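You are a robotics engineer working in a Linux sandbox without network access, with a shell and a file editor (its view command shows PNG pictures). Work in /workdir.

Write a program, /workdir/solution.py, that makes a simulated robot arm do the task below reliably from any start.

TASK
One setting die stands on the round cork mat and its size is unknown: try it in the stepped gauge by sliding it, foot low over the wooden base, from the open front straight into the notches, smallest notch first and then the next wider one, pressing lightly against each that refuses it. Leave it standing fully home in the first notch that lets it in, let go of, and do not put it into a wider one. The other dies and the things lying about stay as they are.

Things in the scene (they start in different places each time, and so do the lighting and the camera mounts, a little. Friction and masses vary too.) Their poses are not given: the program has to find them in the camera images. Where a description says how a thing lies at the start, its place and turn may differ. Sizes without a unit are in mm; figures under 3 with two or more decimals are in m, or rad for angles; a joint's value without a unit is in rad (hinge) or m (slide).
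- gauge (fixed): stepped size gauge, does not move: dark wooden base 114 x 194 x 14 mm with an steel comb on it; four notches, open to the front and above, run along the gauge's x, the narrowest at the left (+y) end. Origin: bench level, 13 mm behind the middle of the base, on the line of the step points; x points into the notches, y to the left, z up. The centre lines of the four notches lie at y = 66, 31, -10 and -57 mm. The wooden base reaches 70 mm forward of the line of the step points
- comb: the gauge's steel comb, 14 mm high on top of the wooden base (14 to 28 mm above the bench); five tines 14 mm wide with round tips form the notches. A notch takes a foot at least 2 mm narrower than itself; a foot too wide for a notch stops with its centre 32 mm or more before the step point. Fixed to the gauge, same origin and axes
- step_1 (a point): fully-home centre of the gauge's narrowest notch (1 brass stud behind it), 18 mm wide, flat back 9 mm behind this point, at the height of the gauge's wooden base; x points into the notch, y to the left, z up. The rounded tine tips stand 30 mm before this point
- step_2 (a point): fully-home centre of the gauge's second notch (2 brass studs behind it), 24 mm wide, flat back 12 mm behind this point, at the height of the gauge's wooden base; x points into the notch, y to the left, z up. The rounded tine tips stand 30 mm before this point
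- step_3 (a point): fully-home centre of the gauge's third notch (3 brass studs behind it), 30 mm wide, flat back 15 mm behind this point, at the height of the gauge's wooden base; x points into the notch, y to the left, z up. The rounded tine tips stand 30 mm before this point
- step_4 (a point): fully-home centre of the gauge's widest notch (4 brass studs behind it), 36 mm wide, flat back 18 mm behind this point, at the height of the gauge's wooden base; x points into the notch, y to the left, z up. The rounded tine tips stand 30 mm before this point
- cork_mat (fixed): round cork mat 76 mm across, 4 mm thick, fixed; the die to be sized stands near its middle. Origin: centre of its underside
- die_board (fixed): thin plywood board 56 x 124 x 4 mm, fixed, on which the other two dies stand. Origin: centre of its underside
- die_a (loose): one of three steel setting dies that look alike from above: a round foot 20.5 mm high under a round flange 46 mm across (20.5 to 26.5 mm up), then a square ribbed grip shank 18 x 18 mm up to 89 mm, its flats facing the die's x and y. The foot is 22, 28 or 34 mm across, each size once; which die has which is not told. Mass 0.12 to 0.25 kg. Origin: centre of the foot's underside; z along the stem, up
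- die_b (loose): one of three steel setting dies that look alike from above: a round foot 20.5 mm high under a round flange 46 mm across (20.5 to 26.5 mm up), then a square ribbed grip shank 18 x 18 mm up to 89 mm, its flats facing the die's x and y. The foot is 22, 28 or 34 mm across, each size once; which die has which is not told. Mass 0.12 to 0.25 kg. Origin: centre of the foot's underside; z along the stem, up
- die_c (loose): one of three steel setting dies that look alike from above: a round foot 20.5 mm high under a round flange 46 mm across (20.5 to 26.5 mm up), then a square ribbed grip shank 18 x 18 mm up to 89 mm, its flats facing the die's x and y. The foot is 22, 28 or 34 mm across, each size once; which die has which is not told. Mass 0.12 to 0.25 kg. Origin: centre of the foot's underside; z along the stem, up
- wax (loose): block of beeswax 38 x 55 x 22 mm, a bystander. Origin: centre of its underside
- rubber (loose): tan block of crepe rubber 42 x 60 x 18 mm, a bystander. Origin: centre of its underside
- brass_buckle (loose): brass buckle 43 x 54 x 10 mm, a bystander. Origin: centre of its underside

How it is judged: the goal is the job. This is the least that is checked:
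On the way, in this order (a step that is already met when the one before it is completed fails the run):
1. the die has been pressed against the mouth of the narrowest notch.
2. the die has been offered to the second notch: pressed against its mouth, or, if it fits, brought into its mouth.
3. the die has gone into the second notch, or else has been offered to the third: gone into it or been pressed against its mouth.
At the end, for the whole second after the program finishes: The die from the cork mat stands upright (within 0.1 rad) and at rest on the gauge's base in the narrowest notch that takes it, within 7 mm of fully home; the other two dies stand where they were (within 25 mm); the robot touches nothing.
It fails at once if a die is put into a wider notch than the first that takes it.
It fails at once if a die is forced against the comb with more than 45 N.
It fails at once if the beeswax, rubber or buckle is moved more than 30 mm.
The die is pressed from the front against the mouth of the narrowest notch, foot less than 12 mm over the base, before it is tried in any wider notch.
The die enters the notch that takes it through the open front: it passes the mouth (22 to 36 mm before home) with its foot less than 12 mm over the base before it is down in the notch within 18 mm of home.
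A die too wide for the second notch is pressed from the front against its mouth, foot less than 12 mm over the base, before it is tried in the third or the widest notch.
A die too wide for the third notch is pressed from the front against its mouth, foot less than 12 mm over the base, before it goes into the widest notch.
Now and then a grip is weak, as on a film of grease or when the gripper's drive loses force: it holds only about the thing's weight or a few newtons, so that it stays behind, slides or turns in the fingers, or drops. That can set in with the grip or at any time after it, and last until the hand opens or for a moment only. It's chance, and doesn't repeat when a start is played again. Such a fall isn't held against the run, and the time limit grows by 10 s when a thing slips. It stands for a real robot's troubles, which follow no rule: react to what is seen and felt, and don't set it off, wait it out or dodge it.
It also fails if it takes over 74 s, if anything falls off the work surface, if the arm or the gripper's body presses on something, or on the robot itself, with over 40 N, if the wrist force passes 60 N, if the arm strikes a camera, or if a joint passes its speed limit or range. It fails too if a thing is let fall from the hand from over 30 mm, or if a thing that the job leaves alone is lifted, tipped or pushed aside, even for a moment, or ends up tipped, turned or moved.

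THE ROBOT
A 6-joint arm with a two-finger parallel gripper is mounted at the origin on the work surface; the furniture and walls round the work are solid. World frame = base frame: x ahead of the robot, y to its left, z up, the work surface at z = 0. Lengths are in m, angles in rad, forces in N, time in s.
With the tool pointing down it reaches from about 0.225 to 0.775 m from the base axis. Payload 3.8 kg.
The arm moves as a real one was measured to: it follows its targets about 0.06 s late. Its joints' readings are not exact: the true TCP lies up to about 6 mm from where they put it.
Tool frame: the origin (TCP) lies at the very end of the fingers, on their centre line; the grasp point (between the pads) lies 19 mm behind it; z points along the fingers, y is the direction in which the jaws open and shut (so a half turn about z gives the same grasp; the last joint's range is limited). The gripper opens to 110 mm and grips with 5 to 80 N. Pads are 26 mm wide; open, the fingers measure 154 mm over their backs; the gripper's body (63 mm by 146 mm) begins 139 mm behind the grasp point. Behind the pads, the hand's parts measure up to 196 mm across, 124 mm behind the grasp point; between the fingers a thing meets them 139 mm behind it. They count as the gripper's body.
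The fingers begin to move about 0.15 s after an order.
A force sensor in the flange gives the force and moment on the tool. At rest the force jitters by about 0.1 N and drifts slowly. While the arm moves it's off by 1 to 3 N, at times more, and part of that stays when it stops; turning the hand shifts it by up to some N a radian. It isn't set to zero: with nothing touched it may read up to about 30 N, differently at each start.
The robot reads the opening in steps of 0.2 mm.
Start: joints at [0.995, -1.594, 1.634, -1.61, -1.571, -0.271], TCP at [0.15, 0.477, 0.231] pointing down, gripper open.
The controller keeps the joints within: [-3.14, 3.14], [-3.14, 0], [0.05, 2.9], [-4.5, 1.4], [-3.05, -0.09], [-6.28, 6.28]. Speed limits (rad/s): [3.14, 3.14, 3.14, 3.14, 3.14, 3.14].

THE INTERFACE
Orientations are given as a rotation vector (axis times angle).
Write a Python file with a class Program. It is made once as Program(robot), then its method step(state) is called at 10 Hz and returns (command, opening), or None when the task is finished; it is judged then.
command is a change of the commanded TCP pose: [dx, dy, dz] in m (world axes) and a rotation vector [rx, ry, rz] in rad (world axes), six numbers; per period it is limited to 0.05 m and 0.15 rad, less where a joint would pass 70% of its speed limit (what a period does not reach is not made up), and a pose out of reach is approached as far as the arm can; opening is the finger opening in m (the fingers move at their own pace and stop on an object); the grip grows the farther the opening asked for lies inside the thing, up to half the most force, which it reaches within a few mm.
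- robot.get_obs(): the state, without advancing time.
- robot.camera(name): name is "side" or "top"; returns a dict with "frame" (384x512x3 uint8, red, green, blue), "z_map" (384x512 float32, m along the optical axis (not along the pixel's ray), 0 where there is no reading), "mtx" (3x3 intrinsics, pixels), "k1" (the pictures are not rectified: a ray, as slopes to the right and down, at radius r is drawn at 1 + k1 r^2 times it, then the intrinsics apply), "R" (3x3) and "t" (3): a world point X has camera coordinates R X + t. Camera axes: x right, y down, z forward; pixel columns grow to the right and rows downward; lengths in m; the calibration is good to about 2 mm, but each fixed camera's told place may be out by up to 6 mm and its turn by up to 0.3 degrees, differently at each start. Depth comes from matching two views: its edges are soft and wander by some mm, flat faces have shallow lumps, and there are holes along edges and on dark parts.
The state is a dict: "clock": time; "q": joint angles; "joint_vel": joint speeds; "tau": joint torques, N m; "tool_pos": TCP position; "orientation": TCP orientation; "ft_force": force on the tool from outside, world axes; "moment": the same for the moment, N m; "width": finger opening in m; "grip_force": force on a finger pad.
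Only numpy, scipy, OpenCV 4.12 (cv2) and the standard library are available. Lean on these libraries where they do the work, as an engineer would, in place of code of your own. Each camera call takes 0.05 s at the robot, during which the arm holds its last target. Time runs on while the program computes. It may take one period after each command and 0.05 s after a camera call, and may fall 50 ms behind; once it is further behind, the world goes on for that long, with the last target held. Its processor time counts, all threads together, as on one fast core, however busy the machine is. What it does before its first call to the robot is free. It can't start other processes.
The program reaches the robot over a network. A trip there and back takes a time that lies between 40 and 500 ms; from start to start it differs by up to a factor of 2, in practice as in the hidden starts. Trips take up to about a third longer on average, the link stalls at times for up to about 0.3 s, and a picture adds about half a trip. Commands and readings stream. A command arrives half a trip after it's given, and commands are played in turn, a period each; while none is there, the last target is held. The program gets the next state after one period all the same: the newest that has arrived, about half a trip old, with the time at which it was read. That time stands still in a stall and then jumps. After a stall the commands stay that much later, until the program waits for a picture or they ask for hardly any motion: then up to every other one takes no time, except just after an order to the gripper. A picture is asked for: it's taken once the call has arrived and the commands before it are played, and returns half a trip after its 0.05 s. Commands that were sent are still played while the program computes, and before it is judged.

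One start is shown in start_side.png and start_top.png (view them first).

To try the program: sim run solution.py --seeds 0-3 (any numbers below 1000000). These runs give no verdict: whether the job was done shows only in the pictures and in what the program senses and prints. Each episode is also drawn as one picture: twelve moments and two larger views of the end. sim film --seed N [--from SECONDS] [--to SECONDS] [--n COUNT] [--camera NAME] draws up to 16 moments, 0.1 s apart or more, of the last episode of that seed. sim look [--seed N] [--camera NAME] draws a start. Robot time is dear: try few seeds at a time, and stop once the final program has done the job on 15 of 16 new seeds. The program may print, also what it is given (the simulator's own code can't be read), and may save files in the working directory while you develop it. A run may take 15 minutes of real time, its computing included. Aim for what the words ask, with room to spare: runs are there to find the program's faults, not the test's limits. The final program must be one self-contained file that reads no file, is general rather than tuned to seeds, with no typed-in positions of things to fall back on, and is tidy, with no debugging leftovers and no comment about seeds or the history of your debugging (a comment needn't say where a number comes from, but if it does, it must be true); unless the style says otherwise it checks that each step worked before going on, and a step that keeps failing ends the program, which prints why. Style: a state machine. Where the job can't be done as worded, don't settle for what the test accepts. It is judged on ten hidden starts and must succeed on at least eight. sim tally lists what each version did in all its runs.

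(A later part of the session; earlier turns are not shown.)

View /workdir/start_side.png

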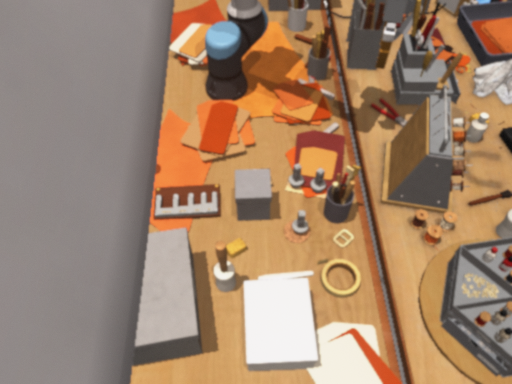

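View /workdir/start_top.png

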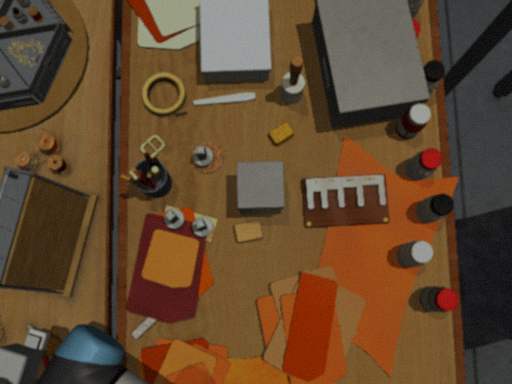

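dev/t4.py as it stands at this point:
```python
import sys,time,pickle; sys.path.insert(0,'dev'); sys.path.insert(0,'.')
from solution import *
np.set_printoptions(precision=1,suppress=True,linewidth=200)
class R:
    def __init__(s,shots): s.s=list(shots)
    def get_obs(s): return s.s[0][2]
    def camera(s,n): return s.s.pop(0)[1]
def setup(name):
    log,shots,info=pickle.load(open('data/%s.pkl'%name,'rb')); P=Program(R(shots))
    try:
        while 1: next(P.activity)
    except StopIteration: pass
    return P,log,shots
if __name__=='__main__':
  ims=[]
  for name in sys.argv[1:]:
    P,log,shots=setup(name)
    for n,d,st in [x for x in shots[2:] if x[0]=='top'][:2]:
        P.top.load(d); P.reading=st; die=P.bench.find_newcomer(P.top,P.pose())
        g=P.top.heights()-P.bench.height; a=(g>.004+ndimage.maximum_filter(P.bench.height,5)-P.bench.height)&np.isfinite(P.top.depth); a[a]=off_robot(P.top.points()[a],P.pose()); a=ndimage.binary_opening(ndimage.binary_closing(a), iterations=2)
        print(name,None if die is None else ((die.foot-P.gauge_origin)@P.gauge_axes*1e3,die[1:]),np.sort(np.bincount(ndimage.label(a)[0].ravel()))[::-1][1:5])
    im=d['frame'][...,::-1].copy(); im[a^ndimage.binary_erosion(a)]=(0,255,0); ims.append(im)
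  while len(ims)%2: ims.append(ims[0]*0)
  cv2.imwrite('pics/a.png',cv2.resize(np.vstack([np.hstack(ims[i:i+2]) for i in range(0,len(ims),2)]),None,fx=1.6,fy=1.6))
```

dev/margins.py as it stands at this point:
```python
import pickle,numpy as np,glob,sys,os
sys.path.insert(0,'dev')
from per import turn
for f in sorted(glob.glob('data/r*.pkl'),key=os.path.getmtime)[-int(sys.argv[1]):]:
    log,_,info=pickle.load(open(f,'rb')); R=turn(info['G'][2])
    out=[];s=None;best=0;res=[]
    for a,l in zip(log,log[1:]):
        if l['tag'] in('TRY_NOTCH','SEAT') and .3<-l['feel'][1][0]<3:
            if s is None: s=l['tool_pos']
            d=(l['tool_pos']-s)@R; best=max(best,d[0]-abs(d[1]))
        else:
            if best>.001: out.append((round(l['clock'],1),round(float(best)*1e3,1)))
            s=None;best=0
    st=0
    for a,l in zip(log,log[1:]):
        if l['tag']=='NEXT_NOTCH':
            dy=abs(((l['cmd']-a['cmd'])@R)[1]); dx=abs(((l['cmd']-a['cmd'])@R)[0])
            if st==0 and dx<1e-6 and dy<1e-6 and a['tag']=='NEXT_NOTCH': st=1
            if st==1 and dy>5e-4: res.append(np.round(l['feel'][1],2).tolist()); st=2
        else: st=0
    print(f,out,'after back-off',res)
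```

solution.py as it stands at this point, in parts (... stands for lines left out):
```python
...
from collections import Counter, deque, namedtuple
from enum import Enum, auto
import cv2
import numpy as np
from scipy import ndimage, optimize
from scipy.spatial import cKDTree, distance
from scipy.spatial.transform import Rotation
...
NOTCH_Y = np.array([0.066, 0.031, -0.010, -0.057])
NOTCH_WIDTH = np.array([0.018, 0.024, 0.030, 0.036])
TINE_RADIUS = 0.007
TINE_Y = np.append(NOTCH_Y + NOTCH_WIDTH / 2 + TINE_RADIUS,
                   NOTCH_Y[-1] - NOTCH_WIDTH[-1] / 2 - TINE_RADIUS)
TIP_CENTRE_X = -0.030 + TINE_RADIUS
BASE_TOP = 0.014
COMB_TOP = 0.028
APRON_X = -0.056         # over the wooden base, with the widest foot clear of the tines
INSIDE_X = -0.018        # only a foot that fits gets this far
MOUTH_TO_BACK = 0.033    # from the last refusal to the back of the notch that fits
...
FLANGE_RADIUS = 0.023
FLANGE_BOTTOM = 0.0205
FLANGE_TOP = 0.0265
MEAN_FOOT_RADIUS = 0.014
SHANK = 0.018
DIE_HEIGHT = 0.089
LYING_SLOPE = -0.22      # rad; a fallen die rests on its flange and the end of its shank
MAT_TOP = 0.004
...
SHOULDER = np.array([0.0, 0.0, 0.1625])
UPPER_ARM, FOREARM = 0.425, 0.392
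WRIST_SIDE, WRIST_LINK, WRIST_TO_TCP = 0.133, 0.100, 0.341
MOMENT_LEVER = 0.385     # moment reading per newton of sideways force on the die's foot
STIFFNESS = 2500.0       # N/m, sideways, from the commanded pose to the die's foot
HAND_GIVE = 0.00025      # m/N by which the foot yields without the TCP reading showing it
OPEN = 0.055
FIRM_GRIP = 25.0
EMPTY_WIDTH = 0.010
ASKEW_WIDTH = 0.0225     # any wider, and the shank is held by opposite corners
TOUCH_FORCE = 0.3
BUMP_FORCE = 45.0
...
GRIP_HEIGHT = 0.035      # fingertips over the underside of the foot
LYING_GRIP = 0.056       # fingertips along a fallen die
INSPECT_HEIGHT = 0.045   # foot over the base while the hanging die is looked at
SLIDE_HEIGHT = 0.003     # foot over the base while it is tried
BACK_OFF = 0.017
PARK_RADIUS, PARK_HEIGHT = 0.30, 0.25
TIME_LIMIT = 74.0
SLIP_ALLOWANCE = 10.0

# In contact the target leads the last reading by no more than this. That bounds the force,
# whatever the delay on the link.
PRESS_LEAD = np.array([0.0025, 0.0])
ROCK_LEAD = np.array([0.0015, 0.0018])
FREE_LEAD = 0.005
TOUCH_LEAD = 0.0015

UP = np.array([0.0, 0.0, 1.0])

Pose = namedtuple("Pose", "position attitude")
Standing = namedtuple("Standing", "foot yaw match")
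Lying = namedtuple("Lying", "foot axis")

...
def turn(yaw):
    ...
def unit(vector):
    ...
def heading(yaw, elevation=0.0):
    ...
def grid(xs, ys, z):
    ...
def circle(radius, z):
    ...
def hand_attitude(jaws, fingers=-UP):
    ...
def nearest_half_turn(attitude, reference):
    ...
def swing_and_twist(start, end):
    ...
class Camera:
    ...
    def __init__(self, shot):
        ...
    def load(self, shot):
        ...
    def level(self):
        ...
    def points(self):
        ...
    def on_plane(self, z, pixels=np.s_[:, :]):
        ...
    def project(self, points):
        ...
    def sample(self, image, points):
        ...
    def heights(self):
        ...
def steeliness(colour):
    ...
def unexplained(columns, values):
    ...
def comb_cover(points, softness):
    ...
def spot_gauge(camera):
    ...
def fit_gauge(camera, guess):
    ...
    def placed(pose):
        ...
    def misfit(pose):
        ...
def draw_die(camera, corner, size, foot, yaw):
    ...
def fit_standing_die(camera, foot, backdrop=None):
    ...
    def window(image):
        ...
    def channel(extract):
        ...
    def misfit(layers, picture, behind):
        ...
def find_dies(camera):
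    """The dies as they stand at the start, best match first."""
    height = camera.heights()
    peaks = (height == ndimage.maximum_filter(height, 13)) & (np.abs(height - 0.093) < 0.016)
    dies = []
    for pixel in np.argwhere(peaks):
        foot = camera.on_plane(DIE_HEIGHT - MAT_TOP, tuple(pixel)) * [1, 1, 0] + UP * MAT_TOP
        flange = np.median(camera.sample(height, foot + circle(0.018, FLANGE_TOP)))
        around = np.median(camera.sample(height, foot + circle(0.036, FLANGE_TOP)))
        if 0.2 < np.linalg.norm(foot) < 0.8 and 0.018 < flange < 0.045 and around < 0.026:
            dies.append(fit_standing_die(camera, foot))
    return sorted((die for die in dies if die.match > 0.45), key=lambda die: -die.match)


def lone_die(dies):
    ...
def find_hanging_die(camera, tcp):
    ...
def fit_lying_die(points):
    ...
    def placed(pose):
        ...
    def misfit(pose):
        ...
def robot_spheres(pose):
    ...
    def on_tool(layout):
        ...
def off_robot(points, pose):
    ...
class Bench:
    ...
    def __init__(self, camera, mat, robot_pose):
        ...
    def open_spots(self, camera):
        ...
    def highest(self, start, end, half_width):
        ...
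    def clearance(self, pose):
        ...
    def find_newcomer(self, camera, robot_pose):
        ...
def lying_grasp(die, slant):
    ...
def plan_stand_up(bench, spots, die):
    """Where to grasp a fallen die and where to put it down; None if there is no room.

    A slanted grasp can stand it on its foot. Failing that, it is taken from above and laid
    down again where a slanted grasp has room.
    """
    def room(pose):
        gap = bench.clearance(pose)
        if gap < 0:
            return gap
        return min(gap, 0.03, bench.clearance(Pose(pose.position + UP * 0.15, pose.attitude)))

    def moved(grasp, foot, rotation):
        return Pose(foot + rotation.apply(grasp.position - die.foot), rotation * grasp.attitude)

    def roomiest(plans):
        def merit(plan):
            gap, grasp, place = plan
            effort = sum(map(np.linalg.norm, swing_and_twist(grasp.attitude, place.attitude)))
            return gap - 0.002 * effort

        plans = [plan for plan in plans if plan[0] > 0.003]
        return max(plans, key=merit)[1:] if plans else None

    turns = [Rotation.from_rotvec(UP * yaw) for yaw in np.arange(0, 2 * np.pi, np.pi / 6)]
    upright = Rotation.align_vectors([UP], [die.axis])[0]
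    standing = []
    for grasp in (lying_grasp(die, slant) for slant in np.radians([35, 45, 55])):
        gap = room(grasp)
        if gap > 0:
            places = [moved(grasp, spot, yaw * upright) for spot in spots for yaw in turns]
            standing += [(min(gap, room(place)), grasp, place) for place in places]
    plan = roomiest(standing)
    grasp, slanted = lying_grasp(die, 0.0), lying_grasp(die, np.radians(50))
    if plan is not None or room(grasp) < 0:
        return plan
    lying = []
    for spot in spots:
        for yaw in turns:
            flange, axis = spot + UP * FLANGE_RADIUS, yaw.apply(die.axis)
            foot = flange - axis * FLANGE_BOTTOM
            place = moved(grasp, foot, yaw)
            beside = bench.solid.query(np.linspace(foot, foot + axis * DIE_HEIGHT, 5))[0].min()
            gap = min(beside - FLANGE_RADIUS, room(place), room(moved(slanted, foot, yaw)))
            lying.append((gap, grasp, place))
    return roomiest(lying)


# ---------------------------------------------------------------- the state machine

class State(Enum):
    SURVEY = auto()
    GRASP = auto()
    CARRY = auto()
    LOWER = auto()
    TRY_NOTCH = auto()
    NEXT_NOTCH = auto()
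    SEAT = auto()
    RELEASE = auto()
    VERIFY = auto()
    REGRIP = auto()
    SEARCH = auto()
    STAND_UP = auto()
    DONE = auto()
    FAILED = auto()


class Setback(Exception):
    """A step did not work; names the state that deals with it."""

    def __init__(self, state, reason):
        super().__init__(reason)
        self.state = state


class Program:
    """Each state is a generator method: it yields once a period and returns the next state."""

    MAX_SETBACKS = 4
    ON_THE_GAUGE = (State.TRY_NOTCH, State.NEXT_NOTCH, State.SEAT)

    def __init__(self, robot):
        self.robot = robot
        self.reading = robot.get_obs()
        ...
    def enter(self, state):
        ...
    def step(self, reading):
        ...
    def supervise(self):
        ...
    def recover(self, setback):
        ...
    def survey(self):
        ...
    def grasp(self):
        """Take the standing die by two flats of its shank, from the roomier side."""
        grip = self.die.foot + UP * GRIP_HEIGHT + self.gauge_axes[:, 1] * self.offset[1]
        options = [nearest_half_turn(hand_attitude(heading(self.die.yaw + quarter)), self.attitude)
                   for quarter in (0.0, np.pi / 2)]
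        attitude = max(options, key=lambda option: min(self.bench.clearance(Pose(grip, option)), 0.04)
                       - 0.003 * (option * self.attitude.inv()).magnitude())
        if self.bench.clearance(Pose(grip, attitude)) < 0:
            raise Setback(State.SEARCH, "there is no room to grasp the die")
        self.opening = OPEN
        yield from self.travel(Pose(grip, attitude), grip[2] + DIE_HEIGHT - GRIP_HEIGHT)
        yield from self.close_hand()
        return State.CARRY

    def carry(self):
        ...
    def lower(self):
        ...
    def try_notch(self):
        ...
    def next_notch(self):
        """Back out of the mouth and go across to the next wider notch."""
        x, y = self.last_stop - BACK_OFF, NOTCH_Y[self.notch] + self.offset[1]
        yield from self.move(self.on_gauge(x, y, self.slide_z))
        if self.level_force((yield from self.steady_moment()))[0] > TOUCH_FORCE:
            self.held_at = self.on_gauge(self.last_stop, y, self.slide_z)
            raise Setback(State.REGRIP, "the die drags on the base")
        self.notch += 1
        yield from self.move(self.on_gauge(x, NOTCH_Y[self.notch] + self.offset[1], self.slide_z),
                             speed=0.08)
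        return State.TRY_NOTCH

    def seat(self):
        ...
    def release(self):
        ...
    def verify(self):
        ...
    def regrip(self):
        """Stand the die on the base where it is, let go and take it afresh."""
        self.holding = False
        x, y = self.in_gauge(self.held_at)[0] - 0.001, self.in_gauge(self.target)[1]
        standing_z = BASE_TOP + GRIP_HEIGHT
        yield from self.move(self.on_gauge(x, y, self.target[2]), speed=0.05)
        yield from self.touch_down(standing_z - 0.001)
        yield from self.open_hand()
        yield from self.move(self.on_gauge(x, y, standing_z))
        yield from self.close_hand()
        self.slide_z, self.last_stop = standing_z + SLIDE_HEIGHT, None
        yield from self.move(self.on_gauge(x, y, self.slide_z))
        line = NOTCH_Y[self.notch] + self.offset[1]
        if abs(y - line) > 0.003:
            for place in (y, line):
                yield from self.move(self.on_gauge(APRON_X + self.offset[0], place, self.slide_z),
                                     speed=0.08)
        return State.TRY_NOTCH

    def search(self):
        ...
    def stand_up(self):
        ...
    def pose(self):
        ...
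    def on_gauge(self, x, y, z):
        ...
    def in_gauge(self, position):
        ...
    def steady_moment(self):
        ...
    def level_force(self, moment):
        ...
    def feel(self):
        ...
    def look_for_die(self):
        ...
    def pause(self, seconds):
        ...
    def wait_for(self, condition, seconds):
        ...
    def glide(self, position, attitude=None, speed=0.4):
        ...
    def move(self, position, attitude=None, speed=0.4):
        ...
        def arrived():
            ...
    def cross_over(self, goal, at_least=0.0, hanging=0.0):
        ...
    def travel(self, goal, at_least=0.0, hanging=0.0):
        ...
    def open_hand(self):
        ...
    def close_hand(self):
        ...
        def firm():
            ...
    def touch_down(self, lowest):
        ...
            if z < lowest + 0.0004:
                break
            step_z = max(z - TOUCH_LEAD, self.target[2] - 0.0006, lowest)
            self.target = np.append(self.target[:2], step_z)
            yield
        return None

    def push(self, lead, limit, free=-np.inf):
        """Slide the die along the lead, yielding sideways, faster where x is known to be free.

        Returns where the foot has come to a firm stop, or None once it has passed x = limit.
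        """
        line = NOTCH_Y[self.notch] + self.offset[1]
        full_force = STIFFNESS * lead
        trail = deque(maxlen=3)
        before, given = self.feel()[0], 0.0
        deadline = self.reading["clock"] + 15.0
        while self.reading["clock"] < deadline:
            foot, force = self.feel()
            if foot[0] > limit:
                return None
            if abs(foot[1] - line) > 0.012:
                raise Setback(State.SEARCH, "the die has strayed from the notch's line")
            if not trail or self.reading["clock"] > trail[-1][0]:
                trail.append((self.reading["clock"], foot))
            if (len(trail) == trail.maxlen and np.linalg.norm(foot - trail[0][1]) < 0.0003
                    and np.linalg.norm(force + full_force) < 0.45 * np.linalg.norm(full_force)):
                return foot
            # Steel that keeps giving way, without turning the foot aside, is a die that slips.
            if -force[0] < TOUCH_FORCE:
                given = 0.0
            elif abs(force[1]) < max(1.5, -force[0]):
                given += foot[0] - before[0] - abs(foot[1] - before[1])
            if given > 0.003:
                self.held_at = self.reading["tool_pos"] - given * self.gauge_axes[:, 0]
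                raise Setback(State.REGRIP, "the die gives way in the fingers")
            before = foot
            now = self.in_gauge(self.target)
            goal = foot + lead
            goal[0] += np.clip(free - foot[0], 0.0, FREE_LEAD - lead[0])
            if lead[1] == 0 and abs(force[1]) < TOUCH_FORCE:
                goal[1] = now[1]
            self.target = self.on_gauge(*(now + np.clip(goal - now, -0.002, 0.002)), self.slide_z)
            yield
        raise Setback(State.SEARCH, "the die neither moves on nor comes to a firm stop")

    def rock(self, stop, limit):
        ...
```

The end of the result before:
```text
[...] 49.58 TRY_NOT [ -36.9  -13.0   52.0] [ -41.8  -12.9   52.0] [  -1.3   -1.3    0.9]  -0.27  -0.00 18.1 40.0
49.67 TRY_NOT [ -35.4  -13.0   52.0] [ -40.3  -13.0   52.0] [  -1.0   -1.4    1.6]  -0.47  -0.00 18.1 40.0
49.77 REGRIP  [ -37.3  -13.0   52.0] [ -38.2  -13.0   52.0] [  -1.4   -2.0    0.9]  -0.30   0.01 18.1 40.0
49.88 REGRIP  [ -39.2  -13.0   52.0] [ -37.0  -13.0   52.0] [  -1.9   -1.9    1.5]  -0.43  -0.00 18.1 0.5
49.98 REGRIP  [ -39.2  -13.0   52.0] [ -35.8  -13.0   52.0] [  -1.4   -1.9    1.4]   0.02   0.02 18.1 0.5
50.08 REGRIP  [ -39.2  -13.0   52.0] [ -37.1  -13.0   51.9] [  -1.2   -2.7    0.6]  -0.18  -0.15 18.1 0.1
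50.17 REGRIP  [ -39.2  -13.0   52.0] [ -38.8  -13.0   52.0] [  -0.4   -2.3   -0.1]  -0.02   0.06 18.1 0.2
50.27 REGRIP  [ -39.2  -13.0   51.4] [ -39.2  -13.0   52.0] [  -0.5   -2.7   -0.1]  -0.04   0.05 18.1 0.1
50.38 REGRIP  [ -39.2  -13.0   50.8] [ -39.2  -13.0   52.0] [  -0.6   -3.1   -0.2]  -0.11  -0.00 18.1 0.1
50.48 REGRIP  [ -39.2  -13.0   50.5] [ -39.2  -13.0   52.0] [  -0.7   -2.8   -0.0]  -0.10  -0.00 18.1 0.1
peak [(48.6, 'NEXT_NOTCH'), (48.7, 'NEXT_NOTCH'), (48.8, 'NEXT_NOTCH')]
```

```bash
cd /workdir; python3 - <<'E'
s=open('/workdir/solution.py').read()
def rep(a,b):
    global s
    assert s.count(a)==1,a
    s=s.replace(a,b)
rep("""        yield from self.move(self.on_gauge(x, NOTCH_Y[self.notch] + self.offset[1], self.slide_z),
                             speed=0.08)
""","""        yield from self.shift(x, NOTCH_Y[self.notch] + self.offset[1])
""")
rep("""            for place in (y, line):
                yield from self.move(self.on_gauge(APRON_X + self.offset[0], place, self.slide_z),
                                     speed=0.08)
""","""            yield from self.shift(APRON_X + self.offset[0], y)
            yield from self.shift(APRON_X + self.offset[0], line)
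""")
rep("""    def push(self, lead""","""    def shift(self, x, y):
        \"\"\"Slide the die over a stretch of the base where it should meet nothing.\"\"\"
        goal = self.on_gauge(x, y, self.slide_z)
        deadline = self.reading["clock"] + 10.0
        while (left := np.linalg.norm(goal - self.target)) > 0.002:
            force = self.feel()[1]
            if np.linalg.norm(force) > 4.0 or self.reading["clock"] > deadline:
                self.target = self.reading["tool_pos"]
                raise Setback(State.SEARCH, "the die has caught on something")
            lead = np.linalg.norm(self.target - self.reading["tool_pos"])
            stride = np.clip(SHIFT_LEAD - lead, 0.0, min(left, 0.003))
            self.target = self.target + stride * unit(goal - self.target)
            yield
        yield from self.move(goal)

    def push(self, lead""")
rep("FREE_LEAD = 0.005\n","FREE_LEAD = 0.005\nSHIFT_LEAD = 0.009\n")
rep("MAX_SETBACKS = 4","MAX_SETBACKS = 6")
rep("if self.bench.clearance(Pose(grip, attitude)) < 0:","if self.bench.clearance(Pose(grip, attitude)) < -0.008:")
open('/workdir/solution.py','w').write(s)
E
cat > dev/t7.py <<'E'
import sys,glob; sys.path.insert(0,'dev')
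from t4 import *
np.set_printoptions(precision=2)
seen=set()
for f in sorted(glob.glob('data/r*.pkl'))+sorted(glob.glob('data/g*.pkl')):
    D=pickle.load(open(f,'rb')); shot,st=(D['top'][0],D['st']) if isinstance(D,dict) else D[1][0][1:]
    k=round(shot['t'][0],6)
    if k in seen: continue
    seen.add(k); camera=Camera(shot); height=camera.heights(); out=[]
    peaks = (height == ndimage.maximum_filter(height, 13)) & (np.abs(height - 0.093) < 0.016)
    for pixel in np.argwhere(peaks):
        foot = camera.on_plane(DIE_HEIGHT - MAT_TOP, tuple(pixel)) * [1, 1, 0] + UP * MAT_TOP
        flange = np.median(camera.sample(height, foot + circle(0.018, FLANGE_TOP))); around = np.median(camera.sample(height, foot + circle(0.036, FLANGE_TOP)))
        if .2<np.linalg.norm(foot)<.8 and around<.035: out.append('(h%d f%d a%d m%.2f)'%(height[tuple(pixel)]*1e3,flange*1e3,around*1e3,fit_standing_die(camera,foot).match))
    ds=find_dies(camera); a=lone_die(ds[:3]); B=Bench(camera,a.foot,Pose(st['tool_pos'],Rotation.from_rotvec(st['orientation'])))
    print(f[5:12],*out,(distance.pdist([d.foot for d in ds[:3]])*1e3).round().tolist(),[int(1e3*B.clearance(Pose(a.foot+UP*.035,hand_attitude(heading(a.yaw+q))))) for q in (0,1.57)])
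E
python3 dev/t7.py
```

```text
r100297 (h95 f30 a2 m0.96) (h82 f13 a6 m0.32) (h96 f30 a6 m0.86) (h94 f28 a2 m0.72) [162.0, 155.0, 69.0] [14, 54]
r100978 (h94 f28 a4 m0.96) (h78 f17 a3 m0.20) (h94 f28 a1 m0.86) (h95 f32 a11 m0.83) [144.0, 151.0, 67.0] [35, 43]
r101390 (h93 f30 a3 m0.98) (h91 f29 a7 m0.92) (h96 f32 a14 m0.90) [190.0, 165.0, 68.0] [42, 26]
r105074 (h95 f30 a4 m0.88) (h80 f15 a2 m0.45) (h79 f13 a2 m0.14) (h96 f30 a3 m0.85) (h93 f28 a1 m0.89) [269.0, 67.0, 236.0] [30, 30]
r105368 (h93 f28 a2 m0.92) (h93 f32 a16 m0.82) (h93 f30 a3 m0.84) [157.0, 155.0, 72.0] [38, 13]
r108359 (h82 f26 a2 m0.23) (h91 f26 a1 m0.89) (h79 f13 a2 m0.24) (h79 f8 a0 m0.19) (h95 f30 a10 m0.83) (h95 f29 a1 m0.90) [236.0, 69.0, 228.0] [55, 57]
r109281 (h94 f30 a4 m0.92) (h77 f10 a2 m0.24) (h94 f30 a13 m0.75) (h95 f30 a4 m0.80) [173.0, 170.0, 72.0] [31, 40]
r111144 (h94 f29 a1 m0.97) (h79 f9 a2 m0.24) (h95 f31 a17 m0.80) (h95 f33 a1 m0.85) [170.0, 179.0, 63.0] [25, 58]
r111430 (h96 f27 a2 m0.97) (h80 f10 a3 m0.29) (h96 f34 a2 m0.95) (h94 f32 a4 m0.81) [168.0, 161.0, 67.0] [32, 5]
r72978. (h92 f29 a2 m0.95) (h77 f10 a2 m0.20) (h78 f5 a2 m0.15) (h93 f27 a18 m0.88) (h94 f31 a11 m0.77) [185.0, 189.0, 62.0] [44, 21]
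r76130. (h95 f31 a3 m0.97) (h77 f7 a0 m0.27) (h93 f30 a14 m0.83) (h95 f32 a13 m0.93) [296.0, 244.0, 65.0] [53, 44]
r78450. (h95 f26 a3 m0.98) (h95 f30 a5 m0.83) (h94 f30 a3 m0.81) [167.0, 162.0, 70.0] [14, 45]
r88012. (h93 f31 a2 m0.95) (h77 f16 a3 m0.29) (h97 f34 a1 m0.86) (h92 f29 a3 m0.73) [256.0, 278.0, 64.0] [39, 39]
r91463. (h93 f33 a3 m0.88) (h78 f11 a2 m0.24) (h95 f34 a15 m0.81) (h94 f29 a1 m0.93) [163.0, 67.0, 148.0] [45, 27]
r96314. (h95 f31 a2 m0.89) (h80 f19 a2 m0.29) (h91 f29 a0 m0.89) (h95 f29 a7 m0.71) [176.0, 195.0, 63.0] [30, 42]
r97773. (h92 f28 a3 m0.96) (h78 f10 a4 m0.23) (h93 f30 a2 m0.86) (h95 f30 a4 m0.84) [172.0, 177.0, 63.0] [49, 47]
r98710. (h83 f42 a14 m0.28) (h92 f31 a1 m0.93) (h80 f5 a1 m0.24) (h96 f33 a3 m0.87) (h94 f30 a4 m0.71) [182.0, 223.0, 61.0] [39, 36]
g9_1052 (h95 f30 a3 m0.93) (h79 f10 a1 m0.14) (h99 f33 a3 m0.73) (h94 f32 a14 m0.78) [202.0, 198.0, 67.0] [49, 51]
```

```bash
cd /workdir; sed -i 's/die.match > 0.45/die.match > 0.5/' solution.py; sed -n '/^class Bench/,$p' solution.py | head -420; awk 'length>100{print FILENAME": "FNR": "length}' solution.py
```

```bash
cd /workdir; sed -n '/# -* sensing/,$p' solution.py; wc -l solution.py
```

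```text
class Bench:
    """The top view of everything but the die to be sized."""

    def __init__(self, camera, mat, robot_pose):
        self.mat, self.colour, self.height = mat, camera.colour.copy(), camera.heights()
        radius = np.linalg.norm(camera.on_plane(DIE_HEIGHT / 2)[..., :2] - mat[:2], axis=-1)
        die, rim = radius < 0.040, np.abs(radius - 0.042) < 0.002
        self.colour[die], self.height[die] = np.median(self.colour[rim], axis=0), MAT_TOP
        tops = camera.points()[~die & (self.height > 0.012)]
        tops = tops[np.isfinite(tops[:, 2])]
        tops = tops[np.unique(np.round(tops / 0.006), axis=0, return_index=True)[1]]
        self.tops = tops[off_robot(tops, robot_pose)]
        self.solid = cKDTree(np.vstack([self.tops[self.tops[:, 2] > drop] - UP * drop
                                        for drop in np.arange(0.0, 0.3, 0.025)]))

    def open_spots(self, camera):
        """The mat, and the middles of the widest bare patches of bench within easy reach."""
        cell = 0.005
        plan = grid(np.arange(0.2, 0.8, cell), np.arange(-0.4, 0.4, cell), 0.0)
        edges = ndimage.gaussian_gradient_magnitude(self.colour.mean(axis=-1), 1.5)
        bare = (np.abs(camera.sample(self.height, plan)) < 0.007) & (camera.sample(edges, plan) < 2.5)
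        room = ndimage.distance_transform_edt(np.pad(bare, 1))[1:-1, 1:-1] * cell
        room[np.abs(np.linalg.norm(plan, axis=-1) - 0.52) > 0.17] = 0
        spots = [self.mat]
        while room.max() > FLANGE_RADIUS + 0.005 and len(spots) < 5:
            spots.append(plan[np.unravel_index(room.argmax(), room.shape)])
            room[np.linalg.norm(plan - spots[-1], axis=-1) < 0.08] = 0
        return spots

    def highest(self, start, end, half_width):
        """Height of the tallest thing along a straight way."""
        way = np.linspace(start[:2], end[:2], 30)
        near = distance.cdist(self.tops[:, :2], way).min(axis=1) < half_width
        return self.tops[near, 2].max(initial=COMB_TOP)

    def clearance(self, pose):
        """Least gap between the robot, hand open, and the things, the bench or itself."""
        spheres = robot_spheres(pose)
        if spheres is None:
            return -np.inf
        pads, hand, arm = spheres
        body, forearm = np.vstack([hand, arm]), arm[2:8]
        to_things = [self.solid.query(part[:, :3], distance_upper_bound=0.12)[0] - part[:, 3]
                     for part in (pads, body)]
        to_itself = distance.cdist(hand[:, :3], forearm[:, :3]) - hand[:, 3:] - forearm[:, 3]
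        return min(to_things[0].min() + 0.005, to_things[1].min(), to_itself.min(),
                   (body[:, 2] - body[:, 3]).min())

    def find_newcomer(self, camera, robot_pose):
        """The die, Standing or Lying, as the one thing that has been added; None if not seen."""
        height, points = camera.heights(), camera.points()
        # The edges of tall things wander from picture to picture, so more is asked for there.
        relief = ndimage.maximum_filter(self.height, 5) - self.height
        added = (height - self.height > 0.004 + relief) & np.isfinite(points[..., 2])
        added[added] = off_robot(points[added], robot_pose)
        added = ndimage.binary_opening(ndimage.binary_closing(added), iterations=2)
        blobs = ndimage.label(added)[0]
        recoloured = np.abs(camera.colour - self.colour).max(axis=-1) > 15
        evidence = np.bincount(blobs.ravel(), weights=recoloured.ravel())
        evidence[np.bincount(blobs.ravel()) > 1200] = 0
        if evidence.max() < 50:
            return None
        blob = blobs == evidence.argmax()
        top = np.percentile(height[blob], 98)
        if top - np.median(self.height[blob]) < 0.058:
            return fit_lying_die(points[blob & np.isfinite(points[..., 2])])
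        tip = camera.on_plane(top - 0.004, blob & (height > top - 0.012)).mean(axis=0)
        foot = np.append(tip[:2], max(top + 0.002 - DIE_HEIGHT, 0.0))
        return fit_standing_die(camera, foot, self.colour)


def lying_grasp(die, slant):
    """Grasp on the shank of a fallen die, the hand leaning away from the foot by the slant."""
    jaws = unit(np.cross(UP, die.axis))
    fingers = Rotation.from_rotvec(jaws * slant).apply(-UP)
    depth = 0.004 - 0.007 * np.sin(slant)
    return Pose(die.foot + die.axis * LYING_GRIP - UP * depth, hand_attitude(jaws, fingers))


def plan_stand_up(bench, spots, die):
    """Where to grasp a fallen die and where to put it down; None if there is no room.

    A slanted grasp can stand it on its foot. Failing that, it is taken from above and laid
    down again where a slanted grasp has room.
    """
    def room(pose):
        gap = bench.clearance(pose)
        if gap < 0:
            return gap
        return min(gap, 0.03, bench.clearance(Pose(pose.position + UP * 0.15, pose.attitude)))

    def moved(grasp, foot, rotation):
        return Pose(foot + rotation.apply(grasp.position - die.foot), rotation * grasp.attitude)

    def roomiest(plans):
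        def merit(plan):
            gap, grasp, place = plan
            effort = sum(map(np.linalg.norm, swing_and_twist(grasp.attitude, place.attitude)))
            return gap - 0.002 * effort

        plans = [plan for plan in plans if plan[0] > 0.003]
        return max(plans, key=merit)[1:] if plans else None

    turns = [Rotation.from_rotvec(UP * yaw) for yaw in np.arange(0, 2 * np.pi, np.pi / 6)]
    upright = Rotation.align_vectors([UP], [die.axis])[0]
    standing = []
    for grasp in (lying_grasp(die, slant) for slant in np.radians([35, 45, 55])):
        gap = room(grasp)
        if gap > 0:
            places = [moved(grasp, spot, yaw * upright) for spot in spots for yaw in turns]
            standing += [(min(gap, room(place)), grasp, place) for place in places]
    plan = roomiest(standing)
    grasp, slanted = lying_grasp(die, 0.0), lying_grasp(die, np.radians(50))
    if plan is not None or room(grasp) < 0:
        return plan
    lying = []
    for spot in spots:
        for yaw in turns:
            flange, axis = spot + UP * FLANGE_RADIUS, yaw.apply(die.axis)
            foot = flange - axis * FLANGE_BOTTOM
            place = moved(grasp, foot, yaw)
            beside = bench.solid.query(np.linspace(foot, foot + axis * DIE_HEIGHT, 5))[0].min()
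            gap = min(beside - FLANGE_RADIUS, room(place), room(moved(slanted, foot, yaw)))
            lying.append((gap, grasp, place))
    return roomiest(lying)


# ---------------------------------------------------------------- the state machine

class State(Enum):
    SURVEY = auto()
    GRASP = auto()
    CARRY = auto()
    LOWER = auto()
    TRY_NOTCH = auto()
    NEXT_NOTCH = auto()
    SEAT = auto()
    RELEASE = auto()
    VERIFY = auto()
    REGRIP = auto()
    SEARCH = auto()
    STAND_UP = auto()
    DONE = auto()
    FAILED = auto()


class Setback(Exception):
    """A step did not work; names the state that deals with it."""

    def __init__(self, state, reason):
        super().__init__(reason)
        self.state = state


class Program:
    """Each state is a generator method: it yields once a period and returns the next state."""

    MAX_SETBACKS = 6
    ON_THE_GAUGE = (State.TRY_NOTCH, State.NEXT_NOTCH, State.SEAT)

    def __init__(self, robot):
        self.robot = robot
        self.reading = robot.get_obs()
        self.target, self.attitude = self.pose()
        self.opening = self.reading["width"]
        self.rest_force = self.reading["ft_force"]
        self.rest_moment = self.reading["moment"]
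        self.top = self.side = self.bench = None
        self.gauge_origin = self.gauge_axes = self.die = None
        self.holding = False
        self.weakened = False        # the grip has been weak since the hand last closed
        self.slipped = False         # the die has left the hand by accident
        self.held_at = None          # TCP position when the die last followed the hand
        self.notch = 0
        self.offset = np.zeros(2)    # TCP reading less the foot's true place, gauge axes
        self.last_stop = None        # x at which the last notch refused the die in this grip
        self.slide_z = None
        self.setbacks = Counter()
        self.enter(State.SURVEY)

    def enter(self, state):
        self.state = state
        if state not in (State.DONE, State.FAILED):
            self.activity = getattr(self, state.name.lower())()

    def step(self, reading):
        self.reading = reading
        target, attitude = self.target, self.attitude
        while self.state not in (State.DONE, State.FAILED):
            try:
                self.supervise()
                next(self.activity)
                rotation = (self.attitude * attitude.inv()).as_rotvec()
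                return np.concatenate([self.target - target, rotation]), self.opening
            except StopIteration as finished:
                self.enter(finished.value)
            except Setback as setback:
                self.recover(setback)
        return None

    def supervise(self):
        """Checks that hold in every state."""
        if np.linalg.norm(self.reading["ft_force"] - self.rest_force) > BUMP_FORCE:
            raise Setback(State.FAILED, "the hand ran into something")
        if not self.holding:
            return
        if self.reading["width"] < EMPTY_WIDTH:
            self.holding, self.slipped = False, True
            raise Setback(State.SEARCH, "the die is gone from the hand")
        self.weakened |= self.reading["grip_force"] < FIRM_GRIP
        if not self.weakened:
            self.held_at = self.reading["tool_pos"]
        elif self.state in self.ON_THE_GAUGE:
            raise Setback(State.REGRIP, "the grip went weak")

    def recover(self, setback):
        print(f"{self.reading['clock']:.1f} s, {self.state.name}: {setback}")
        self.setbacks[self.state] += 1
        if setback.state is State.FAILED or self.setbacks[self.state] >= self.MAX_SETBACKS:
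            print(f"Giving up in {self.state.name}: {setback}")
            self.enter(State.FAILED)
        else:
            self.enter(setback.state)

    # ------------------------------------------------------------ states

    def survey(self):
        """Find the gauge, the die on the mat and whatever stands in the way."""
        yield
        self.top, self.side = Camera(self.robot.camera("top")), Camera(self.robot.camera("side"))
        from_top = fit_gauge(self.top, spot_gauge(self.top))
        if from_top is None:
            raise Setback(State.SURVEY, "the gauge is not to be seen")
        gauge = from_top
        from_side = fit_gauge(self.side, from_top)
        if from_side is not None:
            # The cameras' errors are independent: move both to their mean.
            gauge = (from_top + from_side) / 2
            self.top.centre[:2] += (gauge - from_top)[:2]
            self.side.centre[:2] += (gauge - from_side)[:2]
        self.gauge_origin, self.gauge_axes = np.append(gauge[:2], 0.0), turn(gauge[2])
        dies = find_dies(self.top)
        if len(dies) < 3:
            raise Setback(State.SURVEY, f"only {len(dies)} of the three dies are to be seen")
        self.die = lone_die(dies[:3])
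        self.bench = Bench(self.top, self.die.foot, self.pose())
        return State.GRASP

    def grasp(self):
        """Take the standing die by two flats of its shank, from the roomier side."""
        grip = self.die.foot + UP * GRIP_HEIGHT + self.gauge_axes[:, 1] * self.offset[1]
        options = [nearest_half_turn(hand_attitude(heading(self.die.yaw + quarter)), self.attitude)
                   for quarter in (0.0, np.pi / 2)]
        attitude = max(options, key=lambda option: min(self.bench.clearance(Pose(grip, option)), 0.04)
                       - 0.003 * (option * self.attitude.inv()).magnitude())
        if self.bench.clearance(Pose(grip, attitude)) < -0.008:
            raise Setback(State.SEARCH, "there is no room to grasp the die")
        self.opening = OPEN
        yield from self.travel(Pose(grip, attitude), grip[2] + DIE_HEIGHT - GRIP_HEIGHT)
        yield from self.close_hand()
        return State.CARRY

    def carry(self):
        """Bring the die over the wooden base, in front of the notch that is due."""
        jaws = self.gauge_axes[:, 1]
        attitude = nearest_half_turn(hand_attitude(jaws), self.attitude)
        above = self.on_gauge(APRON_X, NOTCH_Y[self.notch], BASE_TOP + GRIP_HEIGHT + INSPECT_HEIGHT)
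        yield from self.travel(Pose(above, attitude), hanging=GRIP_HEIGHT)
        return State.LOWER

    def lower(self):
        """See how the die hangs, then feel for the base with its foot."""
        tcp = self.target
        self.side.load(self.robot.camera("side"))
        yield
        foot = find_hanging_die(self.side, tcp)
        standing_z = BASE_TOP + GRIP_HEIGHT
        self.last_stop = None
        if foot is not None:
            slid = max(tcp[2] - foot[2] - GRIP_HEIGHT, 0.0)
            if slid < 0.015:  # any lower, and the flange blurs into the comb
                self.offset = ((tcp - foot) @ self.gauge_axes)[:2]
            x, y = self.offset + [APRON_X, NOTCH_Y[self.notch]]
            yield from self.move(self.on_gauge(x, y, min(standing_z + slid + 0.005, tcp[2])))
        touch_z = yield from self.touch_down(standing_z - 0.006)
        if touch_z is None or touch_z > standing_z + 0.005 or self.weakened:
            self.held_at = self.target
            raise Setback(State.REGRIP, "the die has slipped in the fingers")
        self.slide_z = touch_z + SLIDE_HEIGHT
        yield from self.move(np.append(self.target[:2], self.slide_z))
        return State.TRY_NOTCH

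    def try_notch(self):
        """Slide the die at the notch until it is inside or wedged between both tines."""
        self.rest_moment = yield from self.steady_moment()
        if self.last_stop is None:
            inside, free = INSIDE_X + self.offset[0], APRON_X + self.offset[0] + 0.008
        else:
            inside, free = self.last_stop + 0.014, self.last_stop + 0.001
        stop = yield from self.push(PRESS_LEAD, inside, free)
        # Deeper than in the narrower notch, a foot cannot be stuck on one tine alone.
        if stop is not None and (self.last_stop is None or stop[0] < self.last_stop + 0.002):
            stop = yield from self.rock(stop, inside)
        if stop is None:
            if self.notch == 0:
                raise Setback(State.SEARCH, "the narrowest notch was not felt")
            return State.SEAT
        if self.notch == len(NOTCH_Y) - 1:
            raise Setback(State.SEARCH, "the widest notch refuses the die")
        yield from self.pause(0.3)
        print(f"Notch {self.notch + 1} refuses the die.")
        self.last_stop, self.offset[1] = stop[0], stop[1] - NOTCH_Y[self.notch]
        return State.NEXT_NOTCH

    def next_notch(self):
        """Back out of the mouth and go across to the next wider notch."""
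        x, y = self.last_stop - BACK_OFF, NOTCH_Y[self.notch] + self.offset[1]
        yield from self.move(self.on_gauge(x, y, self.slide_z))
        if self.level_force((yield from self.steady_moment()))[0] > TOUCH_FORCE:
            self.held_at = self.on_gauge(self.last_stop, y, self.slide_z)
            raise Setback(State.REGRIP, "the die drags on the base")
        self.notch += 1
        yield from self.shift(x, NOTCH_Y[self.notch] + self.offset[1])
        return State.TRY_NOTCH

    def seat(self):
        """Slide the die on until it meets the back of the notch."""
        if self.last_stop is None:
            back, doubt = self.offset[0], 0.012
        else:
            back, doubt = self.last_stop + MOUTH_TO_BACK, 0.004
        stop = yield from self.push(PRESS_LEAD, back + doubt, back - doubt)
        if stop is None or stop[0] < back - doubt:
            raise Setback(State.SEARCH, "the back of the notch is not where it should be")
        print(f"Notch {self.notch + 1} takes the die.")
        yield from self.glide(self.on_gauge(stop[0] - 0.001, stop[1], self.slide_z))
        return State.RELEASE

    def release(self):
        """Stand the die on the base, let go and lift the fingers clear."""
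        yield from self.move(np.append(self.target[:2], self.slide_z - SLIDE_HEIGHT))
        yield from self.open_hand()
        yield from self.glide(self.target + UP * DIE_HEIGHT)
        return State.VERIFY

    def verify(self):
        """Look whether the die stands at home, if there is time left to do so."""
        if self.reading["clock"] > TIME_LIMIT + SLIP_ALLOWANCE * self.slipped - 7.0:
            print("No time is left for a last look; the die was felt to be home.")
            return State.DONE
        home = self.on_gauge(0.0, NOTCH_Y[self.notch], BASE_TOP)
        for _ in range(2):
            die = yield from self.look_for_die()
            miss = np.linalg.norm((die.foot - home)[:2]) if isinstance(die, Standing) else np.inf
            if miss < 0.006:
                print(f"The die stands in notch {self.notch + 1}, {miss * 1000:.1f} mm from home.")
                return State.DONE
        raise Setback(State.SEARCH, "the die does not stand at home")

    def regrip(self):
        """Stand the die on the base where it is, let go and take it afresh."""
        self.holding = False
        x, y = self.in_gauge(self.held_at)[0] - 0.001, self.in_gauge(self.target)[1]
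        standing_z = BASE_TOP + GRIP_HEIGHT
        yield from self.move(self.on_gauge(x, y, self.target[2]), speed=0.05)
        yield from self.touch_down(standing_z - 0.001)
        yield from self.open_hand()
        yield from self.move(self.on_gauge(x, y, standing_z))
        yield from self.close_hand()
        self.slide_z, self.last_stop = standing_z + SLIDE_HEIGHT, None
        yield from self.move(self.on_gauge(x, y, self.slide_z))
        line = NOTCH_Y[self.notch] + self.offset[1]
        if abs(y - line) > 0.003:
            yield from self.shift(APRON_X + self.offset[0], y)
            yield from self.shift(APRON_X + self.offset[0], line)
        return State.TRY_NOTCH

    def search(self):
        """Let go, clear the view and find out where the die is and whether it stands."""
        if self.holding:
            yield from self.move(self.reading["tool_pos"])
            yield from self.touch_down(self.target[2] - 2 * SLIDE_HEIGHT)
        yield from self.open_hand()
        self.die = yield from self.look_for_die()
        if self.die is None:
            raise Setback(State.SEARCH, "the die is not to be seen")
        return State.GRASP if isinstance(self.die, Standing) else State.STAND_UP

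    def stand_up(self):
        """Pick the fallen die up and put it down on its foot, or where that can be done next."""
        plan = plan_stand_up(self.bench, self.bench.open_spots(self.top), self.die)
        if plan is None:
            raise Setback(State.SEARCH, "there is no room to pick up the fallen die")
        grasp, place = plan
        attitude = nearest_half_turn(grasp.attitude, self.attitude)
        yield from self.travel(Pose(grasp.position + UP * 0.008, attitude),
                               grasp.position[2] + 2 * FLANGE_RADIUS)
        if (yield from self.touch_down(grasp.position[2])) is not None:
            yield from self.move(self.target + UP * 0.002)
        yield from self.close_hand()
        attitude = place.attitude * grasp.attitude.inv() * attitude
        yield from self.travel(Pose(place.position + UP * 0.012, attitude), hanging=LYING_GRIP + 0.01)
        yield from self.touch_down(place.position[2] - 0.015)
        yield from self.open_hand()
        return State.SEARCH

    # ------------------------------------------------------------ sensing

    def pose(self):
        return Pose(self.reading["tool_pos"], Rotation.from_rotvec(self.reading["orientation"]))

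    def on_gauge(self, x, y, z):
        return self.gauge_origin + self.gauge_axes @ [x, y, z]

    def in_gauge(self, position):
        return ((position - self.gauge_origin) @ self.gauge_axes)[:2]

    def steady_moment(self):
        moments = []
        for _ in range(3):
solution.py: 427: 102
solution.py: 660: 102
solution.py: 808: 102
solution.py: 872: 104
solution.py: 876: 103
```

```text
    # ------------------------------------------------------------ sensing

    def pose(self):
        return Pose(self.reading["tool_pos"], Rotation.from_rotvec(self.reading["orientation"]))

    def on_gauge(self, x, y, z):
        return self.gauge_origin + self.gauge_axes @ [x, y, z]

    def in_gauge(self, position):
        return ((position - self.gauge_origin) @ self.gauge_axes)[:2]

    def steady_moment(self):
        moments = []
        for _ in range(3):
            yield
            moments.append(self.reading["moment"])
        return np.median(moments, axis=0)

    def level_force(self, moment):
        """Force on the foot in gauge axes, from the wrist moment: far steadier than the force."""
        moment = (moment - self.rest_moment) @ self.gauge_axes
        return np.array([-moment[1], moment[0]]) / MOMENT_LEVER

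    def feel(self):
        """Place of the foot and level force on it, in gauge axes."""
        force = self.level_force(self.reading["moment"])
        return self.in_gauge(self.reading["tool_pos"]) + HAND_GIVE * force, force

    def look_for_die(self):
        """Park the arm near its base, out of the top camera's way, and look."""
        bearing = np.arctan2(self.gauge_origin[1], self.gauge_origin[0]) - 0.3
        park = PARK_RADIUS * heading(bearing) + UP * PARK_HEIGHT
        if np.linalg.norm((self.target - park)[:2]) > 0.01:
            jaws = unit(self.attitude.apply([0, 1, 0]) * [1, 1, 0])
            last_joint = self.reading["q"][5]
            unwind = Rotation.from_rotvec(UP * (np.clip(last_joint, -2.0, 2.0) - last_joint))
            yield from self.cross_over(Pose(park, hand_attitude(jaws) * unwind))
        self.top.load(self.robot.camera("top"))
        yield
        return self.bench.find_newcomer(self.top, Pose(self.target, self.attitude))

    # ------------------------------------------------------------ moving

    def pause(self, seconds):
        for _ in range(round(seconds * 10)):
            yield

    def wait_for(self, condition, seconds):
        """Wait until the condition holds; returns whether it did in time."""
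        deadline = self.reading["clock"] + seconds
        while not condition():
            if self.reading["clock"] > deadline:
                return False
            yield
        return True

    def glide(self, position, attitude=None, speed=0.4):
        """Command a smooth straight move, without waiting for the arm."""
        start, start_attitude = self.target, self.attitude
        swing, twist = swing_and_twist(start_attitude, start_attitude if attitude is None else attitude)
        length = np.linalg.norm(position - start)
        angle = 1.3 * np.linalg.norm(swing) + np.linalg.norm(twist)
        sweep = abs(np.arctan2(position[1], position[0]) - np.arctan2(start[1], start[0]))
        seconds = max(1.5 * length / speed, np.sqrt(3.0 * length), 1.1 * angle, 0.85 * (angle + sweep))
        for phase in np.linspace(0, 1, int(np.ceil(seconds * 10 - 1e-3)) + 1)[1:]:
            share = phase ** 2 * (3 - 2 * phase)
            self.target = start + share * (position - start)
            self.attitude = (Rotation.from_rotvec(share * swing) * start_attitude
                             * Rotation.from_rotvec(share * twist))
            yield

    def move(self, position, attitude=None, speed=0.4):
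        """Glide and wait for the arm. Motion that the controller has cut short is made up."""
        attitude = self.attitude if attitude is None else attitude

        def arrived():
            now = self.pose()
            return (np.linalg.norm(now.position - position) < 0.0015
                    and (now.attitude * attitude.inv()).magnitude() < 0.01
                    and np.abs(self.reading["joint_vel"]).max() < 0.02)

        for _ in range(3):
            yield from self.glide(position, attitude, speed)
            if (yield from self.wait_for(arrived, 2.0)):
                return
            self.target, self.attitude = self.pose()
        raise Setback(State.FAILED, "the arm does not reach its target")

    def cross_over(self, goal, at_least=0.0, hanging=0.0):
        """Go up and across to above the goal, over everything; hanging is the load's length."""
        under_load = max(self.bench.highest(self.target, goal.position, 0.05), at_least) + hanging
        under_hand = self.bench.highest(self.target, goal.position, 0.08)
        z = max(max(under_load, under_hand) + 0.035, self.target[2], goal.position[2])
        yield from self.glide(np.append(self.target[:2], z))
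        yield from self.move(np.append(goal.position[:2], z), goal.attitude)

    def travel(self, goal, at_least=0.0, hanging=0.0):
        yield from self.cross_over(goal, at_least, hanging)
        yield from self.move(goal.position)

    def open_hand(self):
        self.holding, self.opening = False, OPEN
        if not (yield from self.wait_for(lambda: self.reading["width"] > OPEN - 0.005, 3.0)):
            raise Setback(State.FAILED, "the hand does not open")

    def close_hand(self):
        """Grip the shank; a grip that is weak or too wide is taken again."""
        def firm():
            return (self.reading["grip_force"] > FIRM_GRIP
                    and EMPTY_WIDTH < self.reading["width"] < ASKEW_WIDTH)

        for _ in range(3):
            self.opening = 0.0
            yield from self.wait_for(lambda: self.reading["width"] < 1.5 * SHANK, 2.0)
            yield from self.pause(0.4)
            if (yield from self.wait_for(firm, 0.3)):
                self.holding, self.weakened, self.held_at = True, False, self.reading["tool_pos"]
                return
            if self.reading["width"] < EMPTY_WIDTH:
                break
            print(f"{self.reading['clock']:.1f} s, {self.state.name}: poor grip, gripping again")
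            yield from self.open_hand()
        raise Setback(State.SEARCH, "the hand has no firm hold of the die")

    def touch_down(self, lowest):
        """Go down until the die stands; returns the TCP height then, or None if nothing is felt."""
        unloaded = self.reading["ft_force"][2]
        deadline = self.reading["clock"] + 20.0
        while self.reading["clock"] < deadline:
            z = self.reading["tool_pos"][2]
            if self.reading["ft_force"][2] - unloaded > 4.0:
                self.target = np.append(self.target[:2], z)
                return z
            if z < lowest + 0.0004:
                break
            step_z = max(z - TOUCH_LEAD, self.target[2] - 0.0006, lowest)
            self.target = np.append(self.target[:2], step_z)
            yield
        return None

    def shift(self, x, y):
        """Slide the die over a stretch of the base where it should meet nothing."""
        goal = self.on_gauge(x, y, self.slide_z)
        deadline = self.reading["clock"] + 10.0
        while (left := np.linalg.norm(goal - self.target)) > 0.002:
            force = self.feel()[1]
            if np.linalg.norm(force) > 4.0 or self.reading["clock"] > deadline:
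                self.target = self.reading["tool_pos"]
                raise Setback(State.SEARCH, "the die has caught on something")
            lead = np.linalg.norm(self.target - self.reading["tool_pos"])
            stride = np.clip(SHIFT_LEAD - lead, 0.0, min(left, 0.003))
            self.target = self.target + stride * unit(goal - self.target)
            yield
        yield from self.move(goal)

    def push(self, lead, limit, free=-np.inf):
        """Slide the die along the lead, yielding sideways, faster where x is known to be free.

        Returns where the foot has come to a firm stop, or None once it has passed x = limit.
        """
        line = NOTCH_Y[self.notch] + self.offset[1]
        full_force = STIFFNESS * lead
        trail = deque(maxlen=3)
        before, given = self.feel()[0], 0.0
        deadline = self.reading["clock"] + 15.0
        while self.reading["clock"] < deadline:
            foot, force = self.feel()
            if foot[0] > limit:
                return None
            if abs(foot[1] - line) > 0.012:
                raise Setback(State.SEARCH, "the die has strayed from the notch's line")
            if not trail or self.reading["clock"] > trail[-1][0]:
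                trail.append((self.reading["clock"], foot))
            if (len(trail) == trail.maxlen and np.linalg.norm(foot - trail[0][1]) < 0.0003
                    and np.linalg.norm(force + full_force) < 0.45 * np.linalg.norm(full_force)):
                return foot
            # Steel that keeps giving way, without turning the foot aside, is a die that slips.
            if -force[0] < TOUCH_FORCE:
                given = 0.0
            elif abs(force[1]) < max(1.5, -force[0]):
                given += foot[0] - before[0] - abs(foot[1] - before[1])
            if given > 0.003:
                self.held_at = self.reading["tool_pos"] - given * self.gauge_axes[:, 0]
                raise Setback(State.REGRIP, "the die gives way in the fingers")
            before = foot
            now = self.in_gauge(self.target)
            goal = foot + lead
            goal[0] += np.clip(free - foot[0], 0.0, FREE_LEAD - lead[0])
            if lead[1] == 0 and abs(force[1]) < TOUCH_FORCE:
                goal[1] = now[1]
            self.target = self.on_gauge(*(now + np.clip(goal - now, -0.002, 0.002)), self.slide_z)
            yield
        raise Setback(State.SEARCH, "the die neither moves on nor comes to a firm stop")

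    def rock(self, stop, limit):
        """Push left and right in turn, so that a foot caught on one tine finds the mouth.

        Returns where the foot is wedged between both tines, or None if it has gone in.
        """
        side = np.copysign(1.0, stop[1] - NOTCH_Y[self.notch] - self.offset[1])
        for attempt in range(6):
            before, stop = stop, (yield from self.push(ROCK_LEAD * [1, side], limit))
            if stop is None:
                return None
            if attempt > 0 and np.linalg.norm(stop - before) < 0.0016:
                return (yield from self.push(PRESS_LEAD, limit))
            side = -side
        raise Setback(State.SEARCH, "the die does not settle in the mouth")
1020 solution.py
```

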